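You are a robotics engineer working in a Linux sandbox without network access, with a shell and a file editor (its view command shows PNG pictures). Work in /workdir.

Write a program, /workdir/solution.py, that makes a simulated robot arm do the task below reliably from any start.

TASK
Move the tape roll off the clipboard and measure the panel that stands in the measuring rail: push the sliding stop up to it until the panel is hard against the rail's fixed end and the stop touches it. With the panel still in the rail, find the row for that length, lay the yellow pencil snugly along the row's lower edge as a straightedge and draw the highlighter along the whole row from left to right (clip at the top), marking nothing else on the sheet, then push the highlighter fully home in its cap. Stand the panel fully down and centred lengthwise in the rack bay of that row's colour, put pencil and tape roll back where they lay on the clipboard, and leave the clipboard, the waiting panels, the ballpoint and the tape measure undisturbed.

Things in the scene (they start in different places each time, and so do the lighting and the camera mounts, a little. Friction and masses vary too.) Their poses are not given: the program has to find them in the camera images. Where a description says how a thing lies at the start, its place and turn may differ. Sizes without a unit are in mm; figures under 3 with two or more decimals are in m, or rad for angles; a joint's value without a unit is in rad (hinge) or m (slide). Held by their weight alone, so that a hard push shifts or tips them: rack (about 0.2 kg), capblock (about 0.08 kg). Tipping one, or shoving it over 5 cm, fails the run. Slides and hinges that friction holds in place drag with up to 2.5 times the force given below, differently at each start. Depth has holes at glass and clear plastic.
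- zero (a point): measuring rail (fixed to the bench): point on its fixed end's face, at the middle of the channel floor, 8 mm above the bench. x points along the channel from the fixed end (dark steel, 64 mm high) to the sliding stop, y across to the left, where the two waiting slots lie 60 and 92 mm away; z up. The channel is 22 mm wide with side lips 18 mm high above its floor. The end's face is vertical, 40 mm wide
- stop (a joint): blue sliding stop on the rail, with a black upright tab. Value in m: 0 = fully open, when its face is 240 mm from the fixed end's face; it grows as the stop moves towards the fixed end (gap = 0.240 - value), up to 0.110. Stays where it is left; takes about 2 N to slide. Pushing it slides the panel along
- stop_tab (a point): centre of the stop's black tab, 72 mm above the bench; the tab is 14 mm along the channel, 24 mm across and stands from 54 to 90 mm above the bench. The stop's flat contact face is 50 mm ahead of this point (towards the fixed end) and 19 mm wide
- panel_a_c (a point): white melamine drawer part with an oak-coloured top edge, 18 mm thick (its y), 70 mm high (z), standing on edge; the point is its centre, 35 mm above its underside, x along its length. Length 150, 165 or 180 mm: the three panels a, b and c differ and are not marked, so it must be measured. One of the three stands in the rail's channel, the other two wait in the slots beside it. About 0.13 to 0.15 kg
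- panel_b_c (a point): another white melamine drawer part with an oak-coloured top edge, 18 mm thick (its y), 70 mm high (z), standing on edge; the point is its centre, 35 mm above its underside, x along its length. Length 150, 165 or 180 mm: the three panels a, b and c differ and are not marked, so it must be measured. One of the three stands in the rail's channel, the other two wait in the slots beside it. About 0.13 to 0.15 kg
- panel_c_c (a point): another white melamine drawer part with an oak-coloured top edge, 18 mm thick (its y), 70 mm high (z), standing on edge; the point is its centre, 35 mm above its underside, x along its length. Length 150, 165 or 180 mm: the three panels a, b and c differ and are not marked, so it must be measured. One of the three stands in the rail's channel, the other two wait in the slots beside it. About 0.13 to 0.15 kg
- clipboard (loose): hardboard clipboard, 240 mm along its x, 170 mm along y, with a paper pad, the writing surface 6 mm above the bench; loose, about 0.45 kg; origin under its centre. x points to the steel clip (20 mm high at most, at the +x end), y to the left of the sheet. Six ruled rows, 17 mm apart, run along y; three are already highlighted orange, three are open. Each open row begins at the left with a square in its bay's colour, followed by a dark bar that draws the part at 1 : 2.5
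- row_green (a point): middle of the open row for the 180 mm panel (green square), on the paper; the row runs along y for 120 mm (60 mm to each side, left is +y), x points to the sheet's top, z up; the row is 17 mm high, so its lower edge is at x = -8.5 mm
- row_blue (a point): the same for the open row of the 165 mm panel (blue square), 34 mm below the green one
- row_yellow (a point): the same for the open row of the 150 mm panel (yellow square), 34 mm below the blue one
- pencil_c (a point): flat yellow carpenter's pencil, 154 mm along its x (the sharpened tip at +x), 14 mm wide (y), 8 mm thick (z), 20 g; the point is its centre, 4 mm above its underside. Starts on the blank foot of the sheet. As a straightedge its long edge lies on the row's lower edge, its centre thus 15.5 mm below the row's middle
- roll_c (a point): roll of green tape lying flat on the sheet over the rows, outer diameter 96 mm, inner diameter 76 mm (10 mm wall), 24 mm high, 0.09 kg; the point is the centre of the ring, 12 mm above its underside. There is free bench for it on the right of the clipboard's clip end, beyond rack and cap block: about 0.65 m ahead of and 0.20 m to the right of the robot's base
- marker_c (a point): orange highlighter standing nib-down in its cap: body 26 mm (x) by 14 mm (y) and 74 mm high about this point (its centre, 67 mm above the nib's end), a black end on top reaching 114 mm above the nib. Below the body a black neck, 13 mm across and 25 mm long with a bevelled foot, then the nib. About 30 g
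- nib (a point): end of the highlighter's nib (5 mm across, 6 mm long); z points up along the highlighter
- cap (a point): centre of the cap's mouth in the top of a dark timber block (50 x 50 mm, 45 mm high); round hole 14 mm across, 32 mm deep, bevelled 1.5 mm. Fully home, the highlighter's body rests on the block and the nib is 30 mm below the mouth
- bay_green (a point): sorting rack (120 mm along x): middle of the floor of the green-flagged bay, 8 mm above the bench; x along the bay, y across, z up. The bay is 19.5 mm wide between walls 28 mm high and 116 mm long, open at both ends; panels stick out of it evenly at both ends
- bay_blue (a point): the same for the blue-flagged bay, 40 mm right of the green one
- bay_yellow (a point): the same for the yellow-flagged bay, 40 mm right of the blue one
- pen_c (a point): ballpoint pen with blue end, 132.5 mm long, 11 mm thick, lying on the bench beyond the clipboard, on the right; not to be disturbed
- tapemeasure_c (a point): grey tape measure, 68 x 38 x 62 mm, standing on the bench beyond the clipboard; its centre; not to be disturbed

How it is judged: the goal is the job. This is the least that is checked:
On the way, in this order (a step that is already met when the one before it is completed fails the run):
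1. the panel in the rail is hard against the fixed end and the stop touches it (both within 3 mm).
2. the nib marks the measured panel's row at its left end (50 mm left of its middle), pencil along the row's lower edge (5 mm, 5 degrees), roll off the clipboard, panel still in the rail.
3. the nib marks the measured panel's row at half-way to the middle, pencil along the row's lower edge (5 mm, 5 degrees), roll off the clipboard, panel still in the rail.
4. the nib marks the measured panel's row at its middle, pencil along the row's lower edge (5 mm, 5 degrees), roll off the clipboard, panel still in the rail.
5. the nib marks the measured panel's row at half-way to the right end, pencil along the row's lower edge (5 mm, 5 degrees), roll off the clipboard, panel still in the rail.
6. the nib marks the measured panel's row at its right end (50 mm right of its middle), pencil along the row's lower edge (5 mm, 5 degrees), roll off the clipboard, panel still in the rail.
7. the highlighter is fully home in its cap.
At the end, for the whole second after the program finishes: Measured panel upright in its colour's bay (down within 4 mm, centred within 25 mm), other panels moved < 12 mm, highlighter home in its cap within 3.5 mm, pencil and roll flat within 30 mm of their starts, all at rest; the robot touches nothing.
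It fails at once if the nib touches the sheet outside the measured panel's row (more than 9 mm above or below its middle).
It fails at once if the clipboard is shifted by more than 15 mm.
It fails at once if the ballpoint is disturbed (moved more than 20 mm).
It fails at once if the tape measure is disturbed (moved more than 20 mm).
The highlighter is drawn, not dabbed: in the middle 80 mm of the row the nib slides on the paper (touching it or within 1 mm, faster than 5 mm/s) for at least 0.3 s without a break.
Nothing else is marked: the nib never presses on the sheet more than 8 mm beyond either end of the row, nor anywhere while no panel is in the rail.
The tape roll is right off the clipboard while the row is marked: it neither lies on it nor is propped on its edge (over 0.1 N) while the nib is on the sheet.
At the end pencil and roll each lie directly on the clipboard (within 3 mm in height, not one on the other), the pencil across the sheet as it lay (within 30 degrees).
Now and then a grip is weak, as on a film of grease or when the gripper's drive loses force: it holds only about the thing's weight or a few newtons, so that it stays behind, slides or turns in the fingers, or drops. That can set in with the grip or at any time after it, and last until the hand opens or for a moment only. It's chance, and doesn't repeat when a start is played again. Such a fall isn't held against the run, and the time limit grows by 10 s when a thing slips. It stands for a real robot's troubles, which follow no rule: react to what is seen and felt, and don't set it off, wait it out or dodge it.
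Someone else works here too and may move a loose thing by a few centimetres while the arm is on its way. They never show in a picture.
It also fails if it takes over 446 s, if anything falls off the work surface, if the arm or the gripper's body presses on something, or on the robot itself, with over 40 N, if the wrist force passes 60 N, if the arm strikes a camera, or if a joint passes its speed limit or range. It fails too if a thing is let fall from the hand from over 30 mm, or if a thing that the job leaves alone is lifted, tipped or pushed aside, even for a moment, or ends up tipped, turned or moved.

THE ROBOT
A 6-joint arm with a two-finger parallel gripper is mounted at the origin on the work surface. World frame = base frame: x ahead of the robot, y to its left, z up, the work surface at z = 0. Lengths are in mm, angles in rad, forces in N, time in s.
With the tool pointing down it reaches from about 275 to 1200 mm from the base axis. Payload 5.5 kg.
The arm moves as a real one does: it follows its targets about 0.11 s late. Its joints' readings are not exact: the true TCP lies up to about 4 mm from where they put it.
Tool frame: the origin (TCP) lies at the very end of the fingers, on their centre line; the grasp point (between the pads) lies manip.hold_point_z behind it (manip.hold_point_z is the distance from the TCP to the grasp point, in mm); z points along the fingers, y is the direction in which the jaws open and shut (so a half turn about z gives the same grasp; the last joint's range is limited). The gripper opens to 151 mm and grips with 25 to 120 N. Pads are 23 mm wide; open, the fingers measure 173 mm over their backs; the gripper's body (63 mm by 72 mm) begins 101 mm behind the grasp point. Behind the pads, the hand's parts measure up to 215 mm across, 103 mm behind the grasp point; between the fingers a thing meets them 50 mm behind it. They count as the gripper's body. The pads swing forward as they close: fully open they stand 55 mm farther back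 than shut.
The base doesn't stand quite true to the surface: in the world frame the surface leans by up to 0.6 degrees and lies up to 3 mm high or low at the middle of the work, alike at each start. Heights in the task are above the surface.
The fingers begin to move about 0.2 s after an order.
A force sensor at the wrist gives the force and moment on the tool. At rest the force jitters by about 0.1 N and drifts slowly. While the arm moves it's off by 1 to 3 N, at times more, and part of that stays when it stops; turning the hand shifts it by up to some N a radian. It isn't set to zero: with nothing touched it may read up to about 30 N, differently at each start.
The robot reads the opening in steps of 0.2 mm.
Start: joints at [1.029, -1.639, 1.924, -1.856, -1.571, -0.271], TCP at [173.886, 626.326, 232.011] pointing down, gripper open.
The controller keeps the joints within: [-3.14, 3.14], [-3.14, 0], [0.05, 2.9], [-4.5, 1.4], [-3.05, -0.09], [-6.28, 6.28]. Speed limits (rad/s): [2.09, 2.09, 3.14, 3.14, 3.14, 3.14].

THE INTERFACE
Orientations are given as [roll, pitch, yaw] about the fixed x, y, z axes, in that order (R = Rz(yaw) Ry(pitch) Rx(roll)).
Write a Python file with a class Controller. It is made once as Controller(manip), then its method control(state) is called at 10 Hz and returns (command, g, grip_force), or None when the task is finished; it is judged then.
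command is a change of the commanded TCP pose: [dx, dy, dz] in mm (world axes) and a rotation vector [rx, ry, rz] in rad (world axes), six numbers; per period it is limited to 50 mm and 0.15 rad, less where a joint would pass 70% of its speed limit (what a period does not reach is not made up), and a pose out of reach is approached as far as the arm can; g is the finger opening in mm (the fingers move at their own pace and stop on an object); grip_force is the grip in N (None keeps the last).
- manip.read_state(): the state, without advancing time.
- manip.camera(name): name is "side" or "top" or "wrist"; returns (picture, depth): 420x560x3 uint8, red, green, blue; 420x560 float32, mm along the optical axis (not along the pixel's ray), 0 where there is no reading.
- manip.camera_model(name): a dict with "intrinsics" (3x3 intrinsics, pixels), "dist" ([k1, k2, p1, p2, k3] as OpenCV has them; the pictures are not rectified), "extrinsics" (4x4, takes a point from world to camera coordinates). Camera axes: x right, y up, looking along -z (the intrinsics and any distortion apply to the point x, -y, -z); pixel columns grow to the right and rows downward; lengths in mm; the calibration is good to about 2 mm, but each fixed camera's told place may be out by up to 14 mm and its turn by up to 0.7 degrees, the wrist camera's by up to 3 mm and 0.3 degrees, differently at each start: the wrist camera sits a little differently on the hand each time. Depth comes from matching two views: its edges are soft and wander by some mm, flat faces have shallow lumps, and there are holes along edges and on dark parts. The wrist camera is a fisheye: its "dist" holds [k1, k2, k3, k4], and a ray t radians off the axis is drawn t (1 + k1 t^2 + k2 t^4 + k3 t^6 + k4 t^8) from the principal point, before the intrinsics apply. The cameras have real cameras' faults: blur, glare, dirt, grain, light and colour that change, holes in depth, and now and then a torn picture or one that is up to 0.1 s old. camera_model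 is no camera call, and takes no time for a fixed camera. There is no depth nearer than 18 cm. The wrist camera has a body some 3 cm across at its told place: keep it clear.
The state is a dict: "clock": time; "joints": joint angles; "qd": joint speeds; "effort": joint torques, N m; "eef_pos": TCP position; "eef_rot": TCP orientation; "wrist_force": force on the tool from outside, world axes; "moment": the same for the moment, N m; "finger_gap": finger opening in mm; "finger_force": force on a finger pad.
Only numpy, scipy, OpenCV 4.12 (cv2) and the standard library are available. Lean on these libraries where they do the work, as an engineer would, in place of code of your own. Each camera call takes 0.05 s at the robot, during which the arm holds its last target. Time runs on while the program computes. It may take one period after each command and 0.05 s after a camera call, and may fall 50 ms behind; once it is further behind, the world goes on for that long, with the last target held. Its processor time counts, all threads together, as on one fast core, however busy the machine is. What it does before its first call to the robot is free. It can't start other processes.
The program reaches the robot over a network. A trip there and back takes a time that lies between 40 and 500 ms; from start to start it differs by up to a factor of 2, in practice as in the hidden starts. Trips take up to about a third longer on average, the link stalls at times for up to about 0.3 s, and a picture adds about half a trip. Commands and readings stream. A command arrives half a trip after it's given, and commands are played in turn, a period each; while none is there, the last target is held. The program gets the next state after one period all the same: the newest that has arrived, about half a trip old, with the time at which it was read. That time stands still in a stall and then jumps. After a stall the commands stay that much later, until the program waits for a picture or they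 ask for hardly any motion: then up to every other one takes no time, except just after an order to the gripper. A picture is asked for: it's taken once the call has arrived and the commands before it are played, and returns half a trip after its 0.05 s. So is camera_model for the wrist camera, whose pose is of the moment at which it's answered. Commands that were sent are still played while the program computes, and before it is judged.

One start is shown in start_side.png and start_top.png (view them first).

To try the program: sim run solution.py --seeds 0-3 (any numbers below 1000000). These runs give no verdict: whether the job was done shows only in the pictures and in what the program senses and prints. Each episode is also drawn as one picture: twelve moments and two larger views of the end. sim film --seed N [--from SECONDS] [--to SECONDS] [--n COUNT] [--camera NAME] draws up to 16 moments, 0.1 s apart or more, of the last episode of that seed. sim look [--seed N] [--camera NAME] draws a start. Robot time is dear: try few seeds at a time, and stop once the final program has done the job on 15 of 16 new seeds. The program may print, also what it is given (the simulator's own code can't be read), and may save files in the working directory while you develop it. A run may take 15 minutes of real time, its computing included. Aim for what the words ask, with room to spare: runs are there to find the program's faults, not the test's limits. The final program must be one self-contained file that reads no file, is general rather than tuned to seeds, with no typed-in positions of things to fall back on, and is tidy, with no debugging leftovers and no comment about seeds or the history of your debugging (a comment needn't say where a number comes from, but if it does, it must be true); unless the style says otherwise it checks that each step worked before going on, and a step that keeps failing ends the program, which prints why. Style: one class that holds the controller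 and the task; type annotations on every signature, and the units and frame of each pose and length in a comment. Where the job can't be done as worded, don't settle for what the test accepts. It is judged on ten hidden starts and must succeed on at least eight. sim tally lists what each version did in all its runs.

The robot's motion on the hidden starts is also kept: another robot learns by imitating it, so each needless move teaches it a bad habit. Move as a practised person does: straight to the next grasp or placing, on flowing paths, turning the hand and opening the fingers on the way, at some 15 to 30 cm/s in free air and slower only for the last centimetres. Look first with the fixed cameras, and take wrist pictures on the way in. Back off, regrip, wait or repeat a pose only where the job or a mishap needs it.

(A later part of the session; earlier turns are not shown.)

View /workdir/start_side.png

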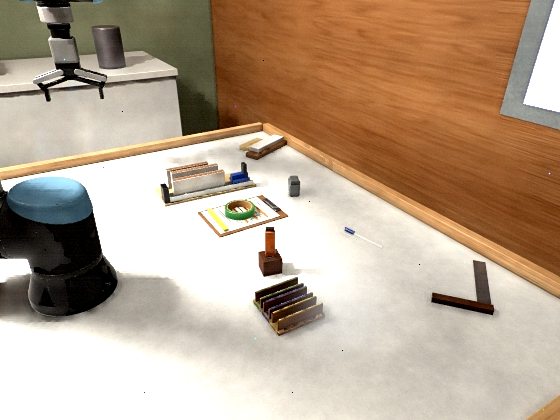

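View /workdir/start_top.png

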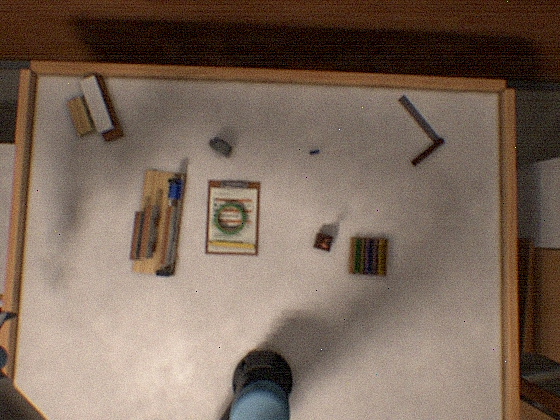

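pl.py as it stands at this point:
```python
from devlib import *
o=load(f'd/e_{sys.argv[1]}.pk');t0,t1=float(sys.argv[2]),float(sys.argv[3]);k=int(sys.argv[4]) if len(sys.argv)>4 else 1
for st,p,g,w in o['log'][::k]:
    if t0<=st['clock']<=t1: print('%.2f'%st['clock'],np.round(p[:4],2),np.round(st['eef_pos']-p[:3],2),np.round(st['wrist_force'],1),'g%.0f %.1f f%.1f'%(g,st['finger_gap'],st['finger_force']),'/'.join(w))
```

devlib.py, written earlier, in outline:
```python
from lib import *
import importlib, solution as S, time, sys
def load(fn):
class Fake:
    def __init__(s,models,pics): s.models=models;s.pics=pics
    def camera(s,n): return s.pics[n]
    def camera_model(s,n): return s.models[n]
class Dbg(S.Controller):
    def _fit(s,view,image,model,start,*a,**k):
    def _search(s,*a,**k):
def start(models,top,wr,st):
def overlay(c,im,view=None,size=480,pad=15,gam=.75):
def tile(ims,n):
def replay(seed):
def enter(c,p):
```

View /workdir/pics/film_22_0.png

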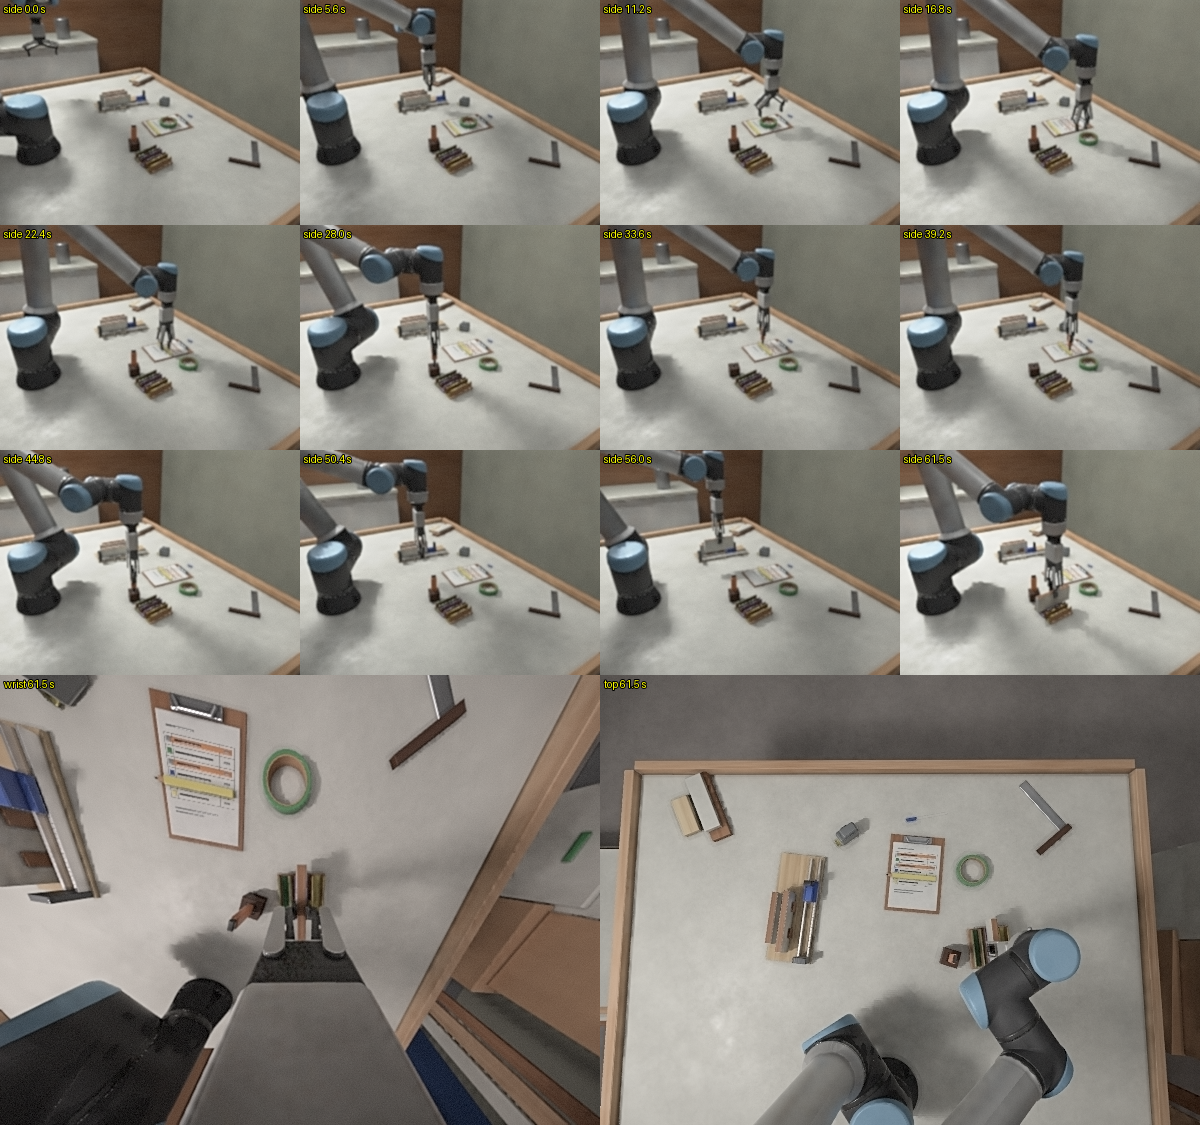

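```bash
cd /workdir; python3 pl.py 0 56.2 56.9 | cut -c1-150; python3 pl.py 0 59.5 62; cat > t3.py <<'E'
from devlib import *
o,c=replay(0);ims=[]
for p in o['pics'][3:]:
    print(p['where'],p['pose'])
    ims.append(cv2.resize(((p['im'][90:310,190:370]/255.)**.8*255).astype(np.uint8),None,fx=2.6,fy=2.6,interpolation=cv2.INTER_CUBIC))
save('v.png',tile(ims,4))
ims=[]
for p in o['pics']:
    if p['load']:
        v=enter(c,p);Q=c._apply(np.linalg.inv(v.tool),v.cloud);Q[p['d']==0]=np.nan
        ims+=[cv2.resize(x[130:300,240:330],None,fx=5,fy=5,interpolation=cv2.INTER_NEAREST) for x in (p['im'],hcol(Q[...,2],-60,40))]
        print(p['where']);print(np.c_[np.arange(140,260,4),Q[140:260:4,283]])
save('v2.png',tile(ims,4))
E
python3 t3.py
```

View /workdir/v.png

View /workdir/v2.png

```text
56.29 [424.86 -82.4  180.5   -0.05] [ 19.55 118.57 -11.42] [  4.4   1.1 -10.5] g8 17.0 f24.8 _rack_panel/_travel/_move
56.39 [ 420.86 -106.96  182.85   -0.04] [ 19.54 118.6  -11.43] [ 5.3  1.1 -8.3] g8 17.0 f24.8 _rack_panel/_travel/_move
56.49 [ 416.86 -131.54  184.97   -0.04] [ 19.57 118.66 -11.21] [ 5.   0.2 -8.3] g8 17.2 f17.5 _rack_panel/_travel/_move
56.59 [ 412.85 -156.14  186.45   -0.03] [ 19.54 118.71 -10.38] [ 5.9  1.3 -9.7] g8 16.5 f31.2 _rack_panel/_travel/_move
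56.69 [ 408.84 -180.78  187.12   -0.03] [ 19.6  118.82  -8.68] [ 5.8  1.4 -9. ] g8 16.5 f31.2 _rack_panel/_travel/_move
56.79 [ 404.98 -204.55  184.95   -0.02] [ 19.47 118.03  -4.15] [ 5.   0.5 -9.2] g8 16.5 f31.2 _rack_panel/_travel/_move
56.89 [ 401.45 -226.24  177.48   -0.02] [ 19.03 115.15   5.59] [ 4.7  1.8 -8.7] g8 16.5 f31.2 _rack_panel/_travel/_move
59.53 [ 415.99 -315.64   80.81    0.08] [-4.11  0.23  6.48] [ 4.7  1.4 -8.9] g8 16.5 f31.3 _rack_panel/_move
59.63 [ 415.99 -315.64   80.81    0.08] [-1.44  0.14  4.42] [ 5.   1.9 -8.7] g8 16.5 f31.3 _rack_panel/_feel
59.73 [ 415.99 -315.64   80.81    0.08] [-0.36  0.23  2.31] [ 5.1  1.7 -9.1] g8 16.5 f31.3 _rack_panel/_feel
59.83 [ 415.99 -315.64   82.26    0.08] [ 0.03 -0.29  0.  ] [-0.2  4.5  9.3] g8 16.5 f33.6 _rack_panel/_feel
59.93 [ 415.99 -315.64   82.26    0.08] [ 0.32 -0.69 -0.21] [-1.1  6.1 14.6] g8 16.5 f34.1 
['_run', '_move_roll', '_look'] [ 654.202 -115.919   45.       1.481    0.       0.   ]
['_run', '_move_pencil', '_look'] [ 560.753 -117.899   55.       1.481    0.       0.   ]
['_run', '_take_marker', '_look'] [ 367.498 -187.033  150.      -0.2      0.       0.   ]
['_run', '_draw_row', '_look'] [641.636 -48.284  87.677  -0.091   0.      0.   ]
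['_run', '_cap_marker', '_look'] [ 363.852 -188.282  125.493   -0.269    0.       0.   ]
['_run', '_take_panel', '_look'] [448.179 237.241 110.     -0.116   0.      0.   ]
['_run', '_rack_panel', '_look'] [ 387.    -315.      96.332    0.       0.       0.   ]
['_run', '_draw_row', '_look']
[[140.     91.091   2.59   81.072]
 [144.        nan     nan     nan]
 [148.        nan     nan     nan]
 [152.     74.2     2.592  80.705]
 [156.     68.563   2.6    80.904]
 [160.     62.918   2.608  80.998]
 [164.     57.231   2.624  81.423]
 [168.     51.334   2.67   83.548]
 [172.     45.885   2.641  81.251]
 [176.     40.096   2.662  81.778]
 [180.     34.393   2.67   81.478]
 [184.     28.591   2.687  81.606]
 [188.     22.702   2.71   81.963]
 [192.     16.699   2.738  82.586]
 [196.     11.554   2.699  79.314]
 [200.      5.479   2.731  79.944]
 [204.      0.741   2.673  75.472]
 [208.     13.514   1.56   12.603]
 [212.     13.854   1.289  -3.389]
 [216.     14.556   1.03  -18.685]
 [220.     15.217   0.8   -32.259]
 [224.     14.679   0.652 -41.331]
 [228.     13.04    0.569 -46.84 ]
 [232.     12.199   0.459 -53.809]
 [236.        nan     nan     nan]
 [240.      6.249   0.44  -57.033]
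 [244.      2.598   0.458 -57.242]
 [248.     -1.523   0.493 -56.653]
 [252.        nan     nan     nan]
 [256.        nan     nan     nan]]
['_run', '_cap_marker', '_look']
[[140.     92.186   3.347 124.556]
 [144.     85.75    3.377 126.198]
 [148.     79.299   3.351 124.577]
 [152.     72.858   3.357 124.629]
 [156.     66.414   3.363 124.651]
 [160.     59.84    3.402 126.449]
 [164.     53.448   3.39  125.233]
 [168.     47.421   3.323 120.798]
 [172.     45.985   2.626  80.445]
 [176.     40.538   2.607  78.677]
 [180.     34.595   2.648  80.228]
 [184.        nan     nan     nan]
 [188.     17.4     3.18  108.507]
 [192.     16.134   2.784  85.163]
 [196.     11.785   2.682  78.344]
 [200.      5.877   2.704  78.402]
 [204.     -0.337   2.743  79.35 ]
 [208.     13.478   1.562  12.724]
 [212.     12.959   1.34   -0.577]
 [216.     14.095   1.054 -17.323]
 [220.     15.128   0.805 -32.011]
 [224.     14.56    0.658 -41.018]
 [228.     12.602   0.589 -45.75 ]
 [232.     12.538   0.444 -54.612]
 [236.      9.506   0.437 -56.066]
 [240.      5.706   0.462 -55.873]
 [244.      2.372   0.467 -56.782]
 [248.     -1.333   0.486 -57.024]
 [252.        nan     nan     nan]
 [256.        nan     nan     nan]]
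['_run', '_rack_panel', '_look']
[[140.     91.488   2.865  96.838]
 [144.     85.5     2.718  88.313]
 [148.     81.057   0.796 -22.214]
 [152.     77.388   0.773 -23.669]
 [156.     73.684   0.782 -23.35 ]
 [160.     70.01    0.78  -23.718]
 [164.     66.299   0.788 -23.584]
 [168.     62.618   0.789 -23.872]
 [172.     58.852   0.802 -23.495]
 [176.     55.157   0.804 -23.816]
 [180.     51.225   0.833 -22.712]
 [184.     47.618   0.824 -23.759]
 [188.     43.781   0.838 -23.579]
 [192.     40.122   0.835 -24.363]
 [196.     36.254   0.85  -24.272]
 [200.     32.358   0.864 -24.214]
 [204.     28.425   0.88  -24.161]
 [208.     24.558   0.89  -24.475]
 [212.     20.621   0.903 -24.665]
 [216.     15.905   0.957 -22.67 ]
 [220.     12.444   0.942 -24.541]
 [224.      8.045   0.974 -23.883]
 [228.      4.068   0.984 -24.495]
 [232.     -0.442   1.017 -23.936]
 [236.     -4.383   1.023 -24.861]
 [240.     -8.89    1.053 -24.645]
 [244.        nan     nan     nan]
 [248.        nan     nan     nan]
 [252.        nan     nan     nan]
 [256.        nan     nan     nan]]
```

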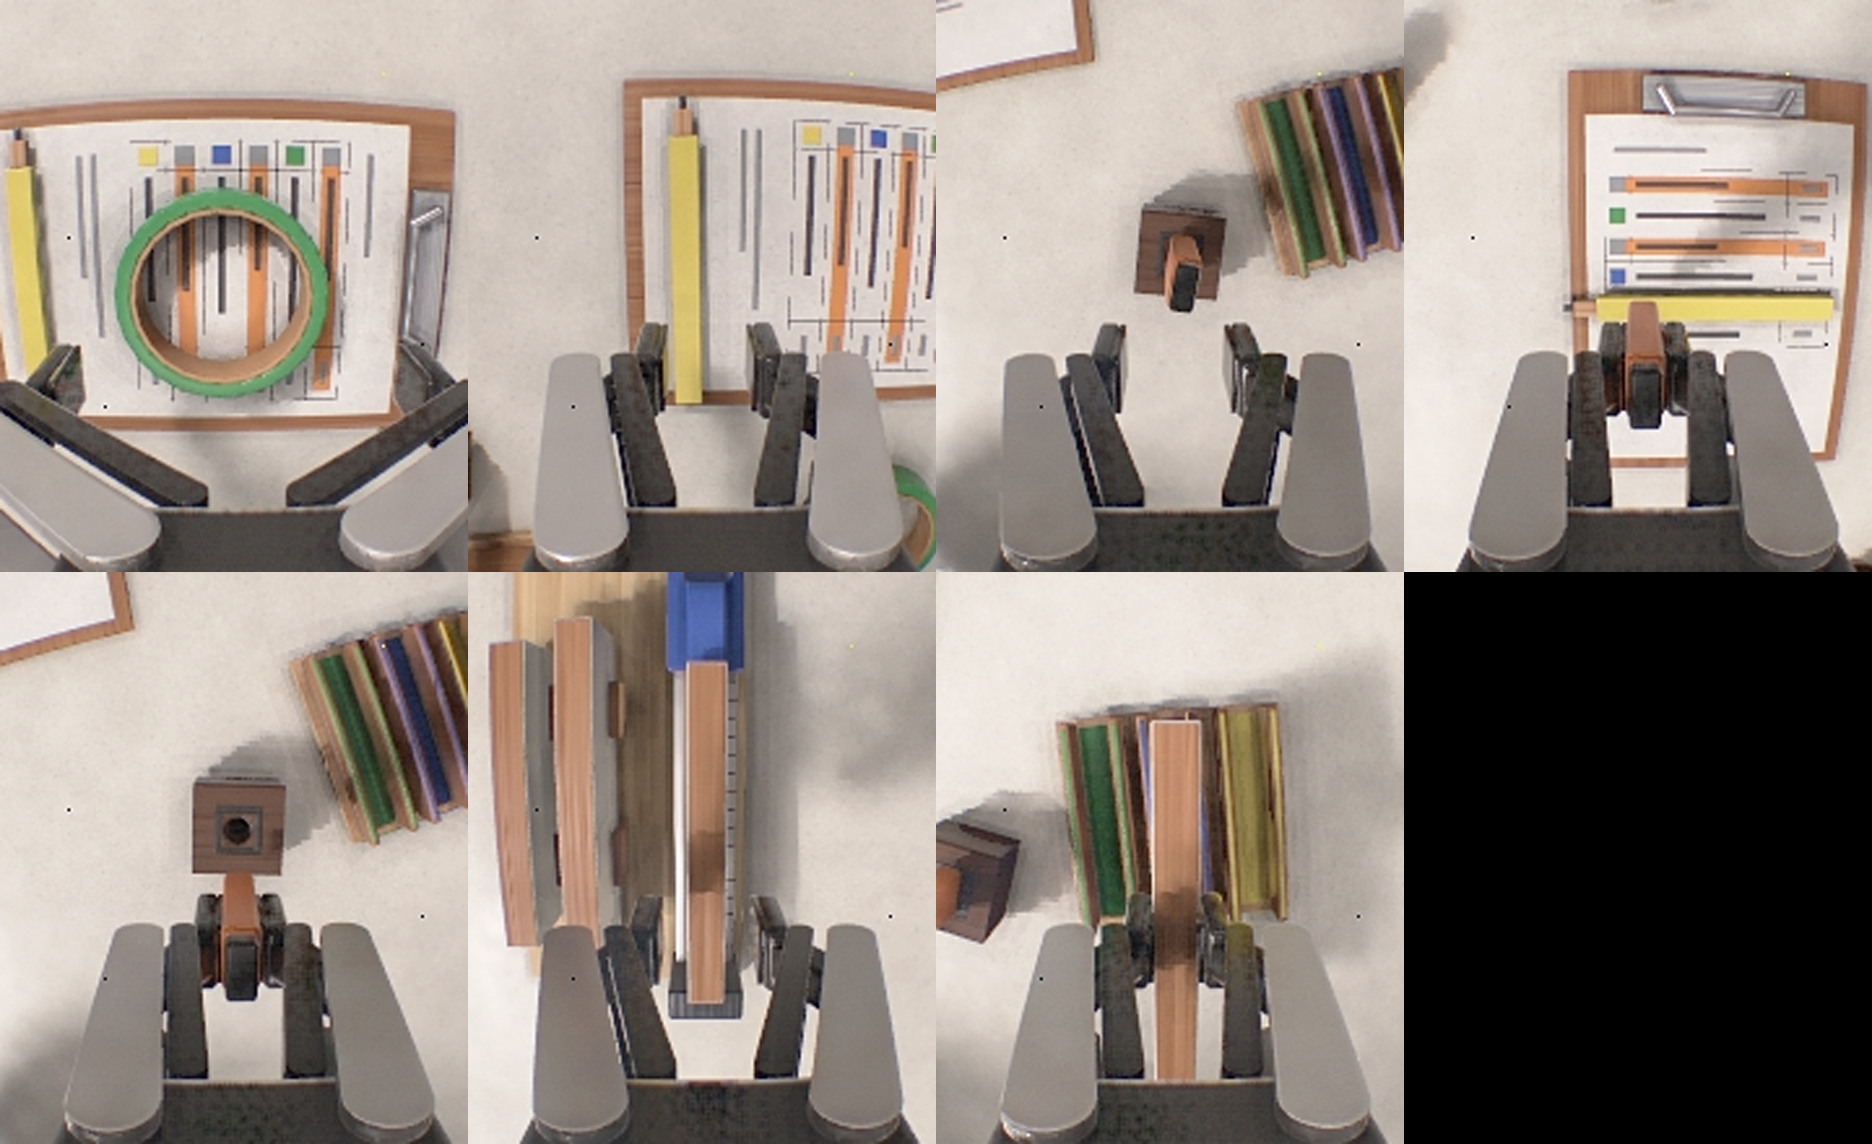

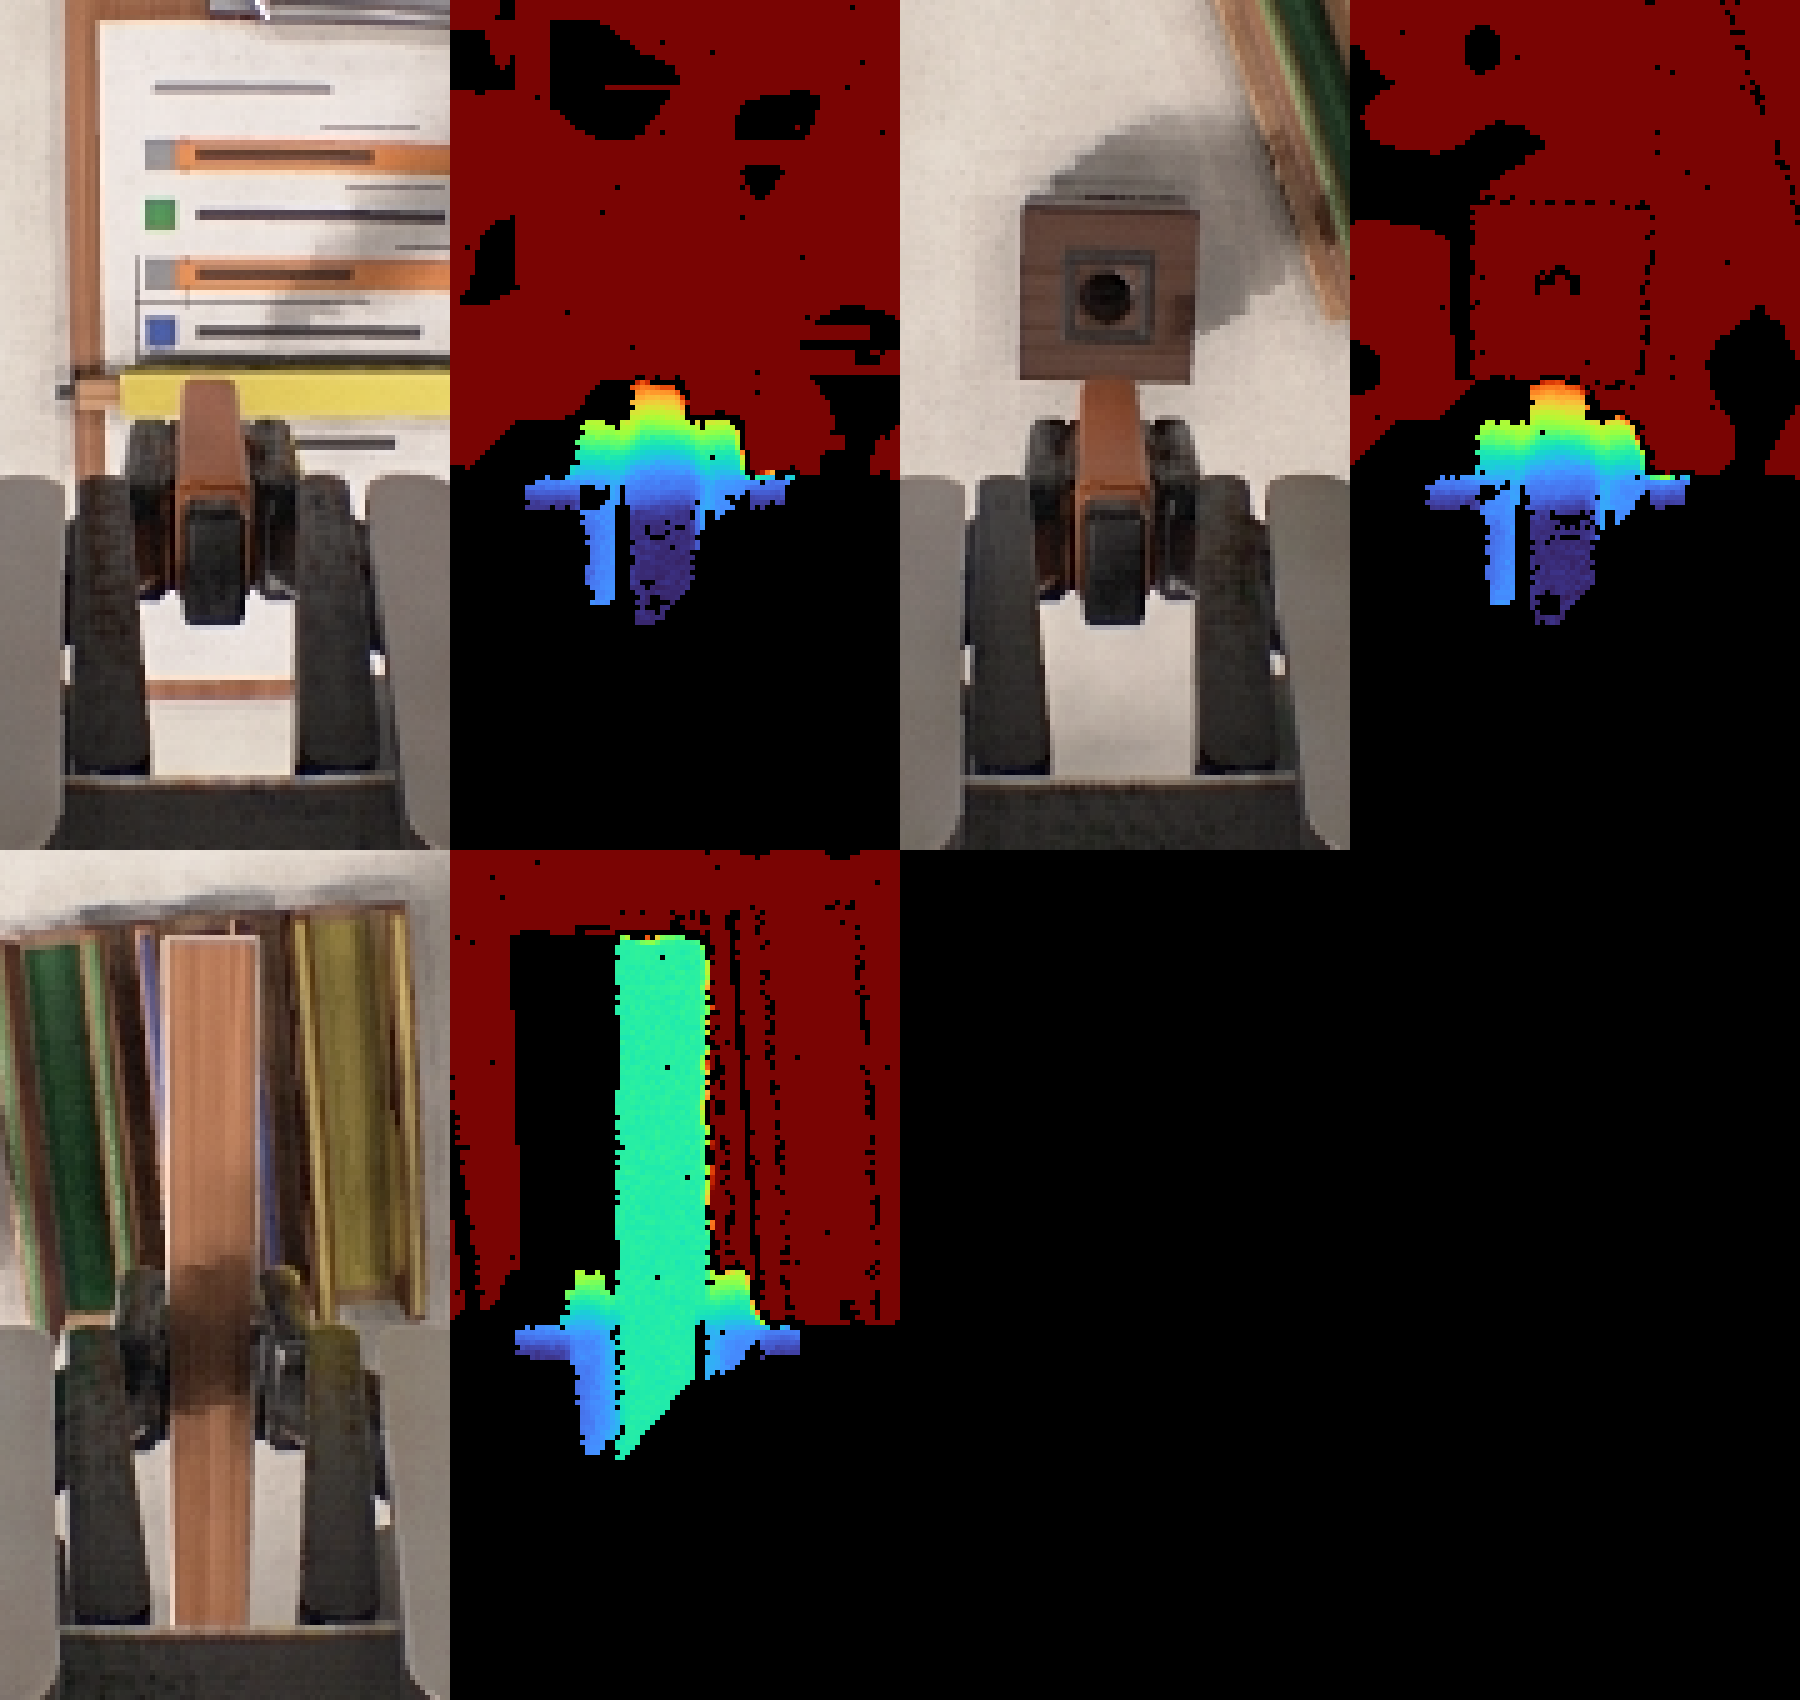

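```bash
cd /workdir; cat > t4.py <<'E'
from devlib import *
o,c=replay(0);ims=[]
for p in [o['pics'][i] for i in (5,7,9)]:
    v=enter(c,p);r=c._find_rack(v);print(r,c.info)
    X,Y=np.meshgrid(np.arange(70,-70,-.2),np.arange(62,-62,-.2),indexing='ij')
    uv=c._project(v.lens,v.frame,c._placed(v,np.array([414.5,-315.4,.091]),np.dstack([X,Y,X*0+36]))).astype(np.float32)
    im=cv2.remap(((p['im']/255.)**.7*255).astype(np.uint8),uv,None,cv2.INTER_CUBIC)
    prof=im[120:450].astype(float).mean(0);pl=np.full((300,im.shape[1],3),255,np.uint8)
    for y in (40,0,-40):
        for d in(-9.75,9.75,-14.75,14.75): j=int((62-y-d)/.2);im[::6,j]=(0,255,255);pl[:,j]=180
    for k in range(3): cv2.polylines(pl,[np.c_[np.arange(len(prof)),290-prof[:,k]].astype(np.int32)],False,tuple(255*int(k==q) for q in range(3)))
    ims.append(np.vstack([im,pl]))
save('v.png',np.hstack(ims))
E
python3 t4.py
```

View /workdir/v.png

```text
[ 414.491 -315.323    0.089] ['search 0.70', 'fit 0.90 d[-0.01  2.68 -0.01]']
[ 415.984 -315.398    0.091] ['search 0.70', 'fit 0.91 d[-0.02  1.1  -0.01]']
[ 415.989 -315.636    0.082] ['search 0.42', 'fit 0.54 d[-0.01  0.86 -0.02]']
```

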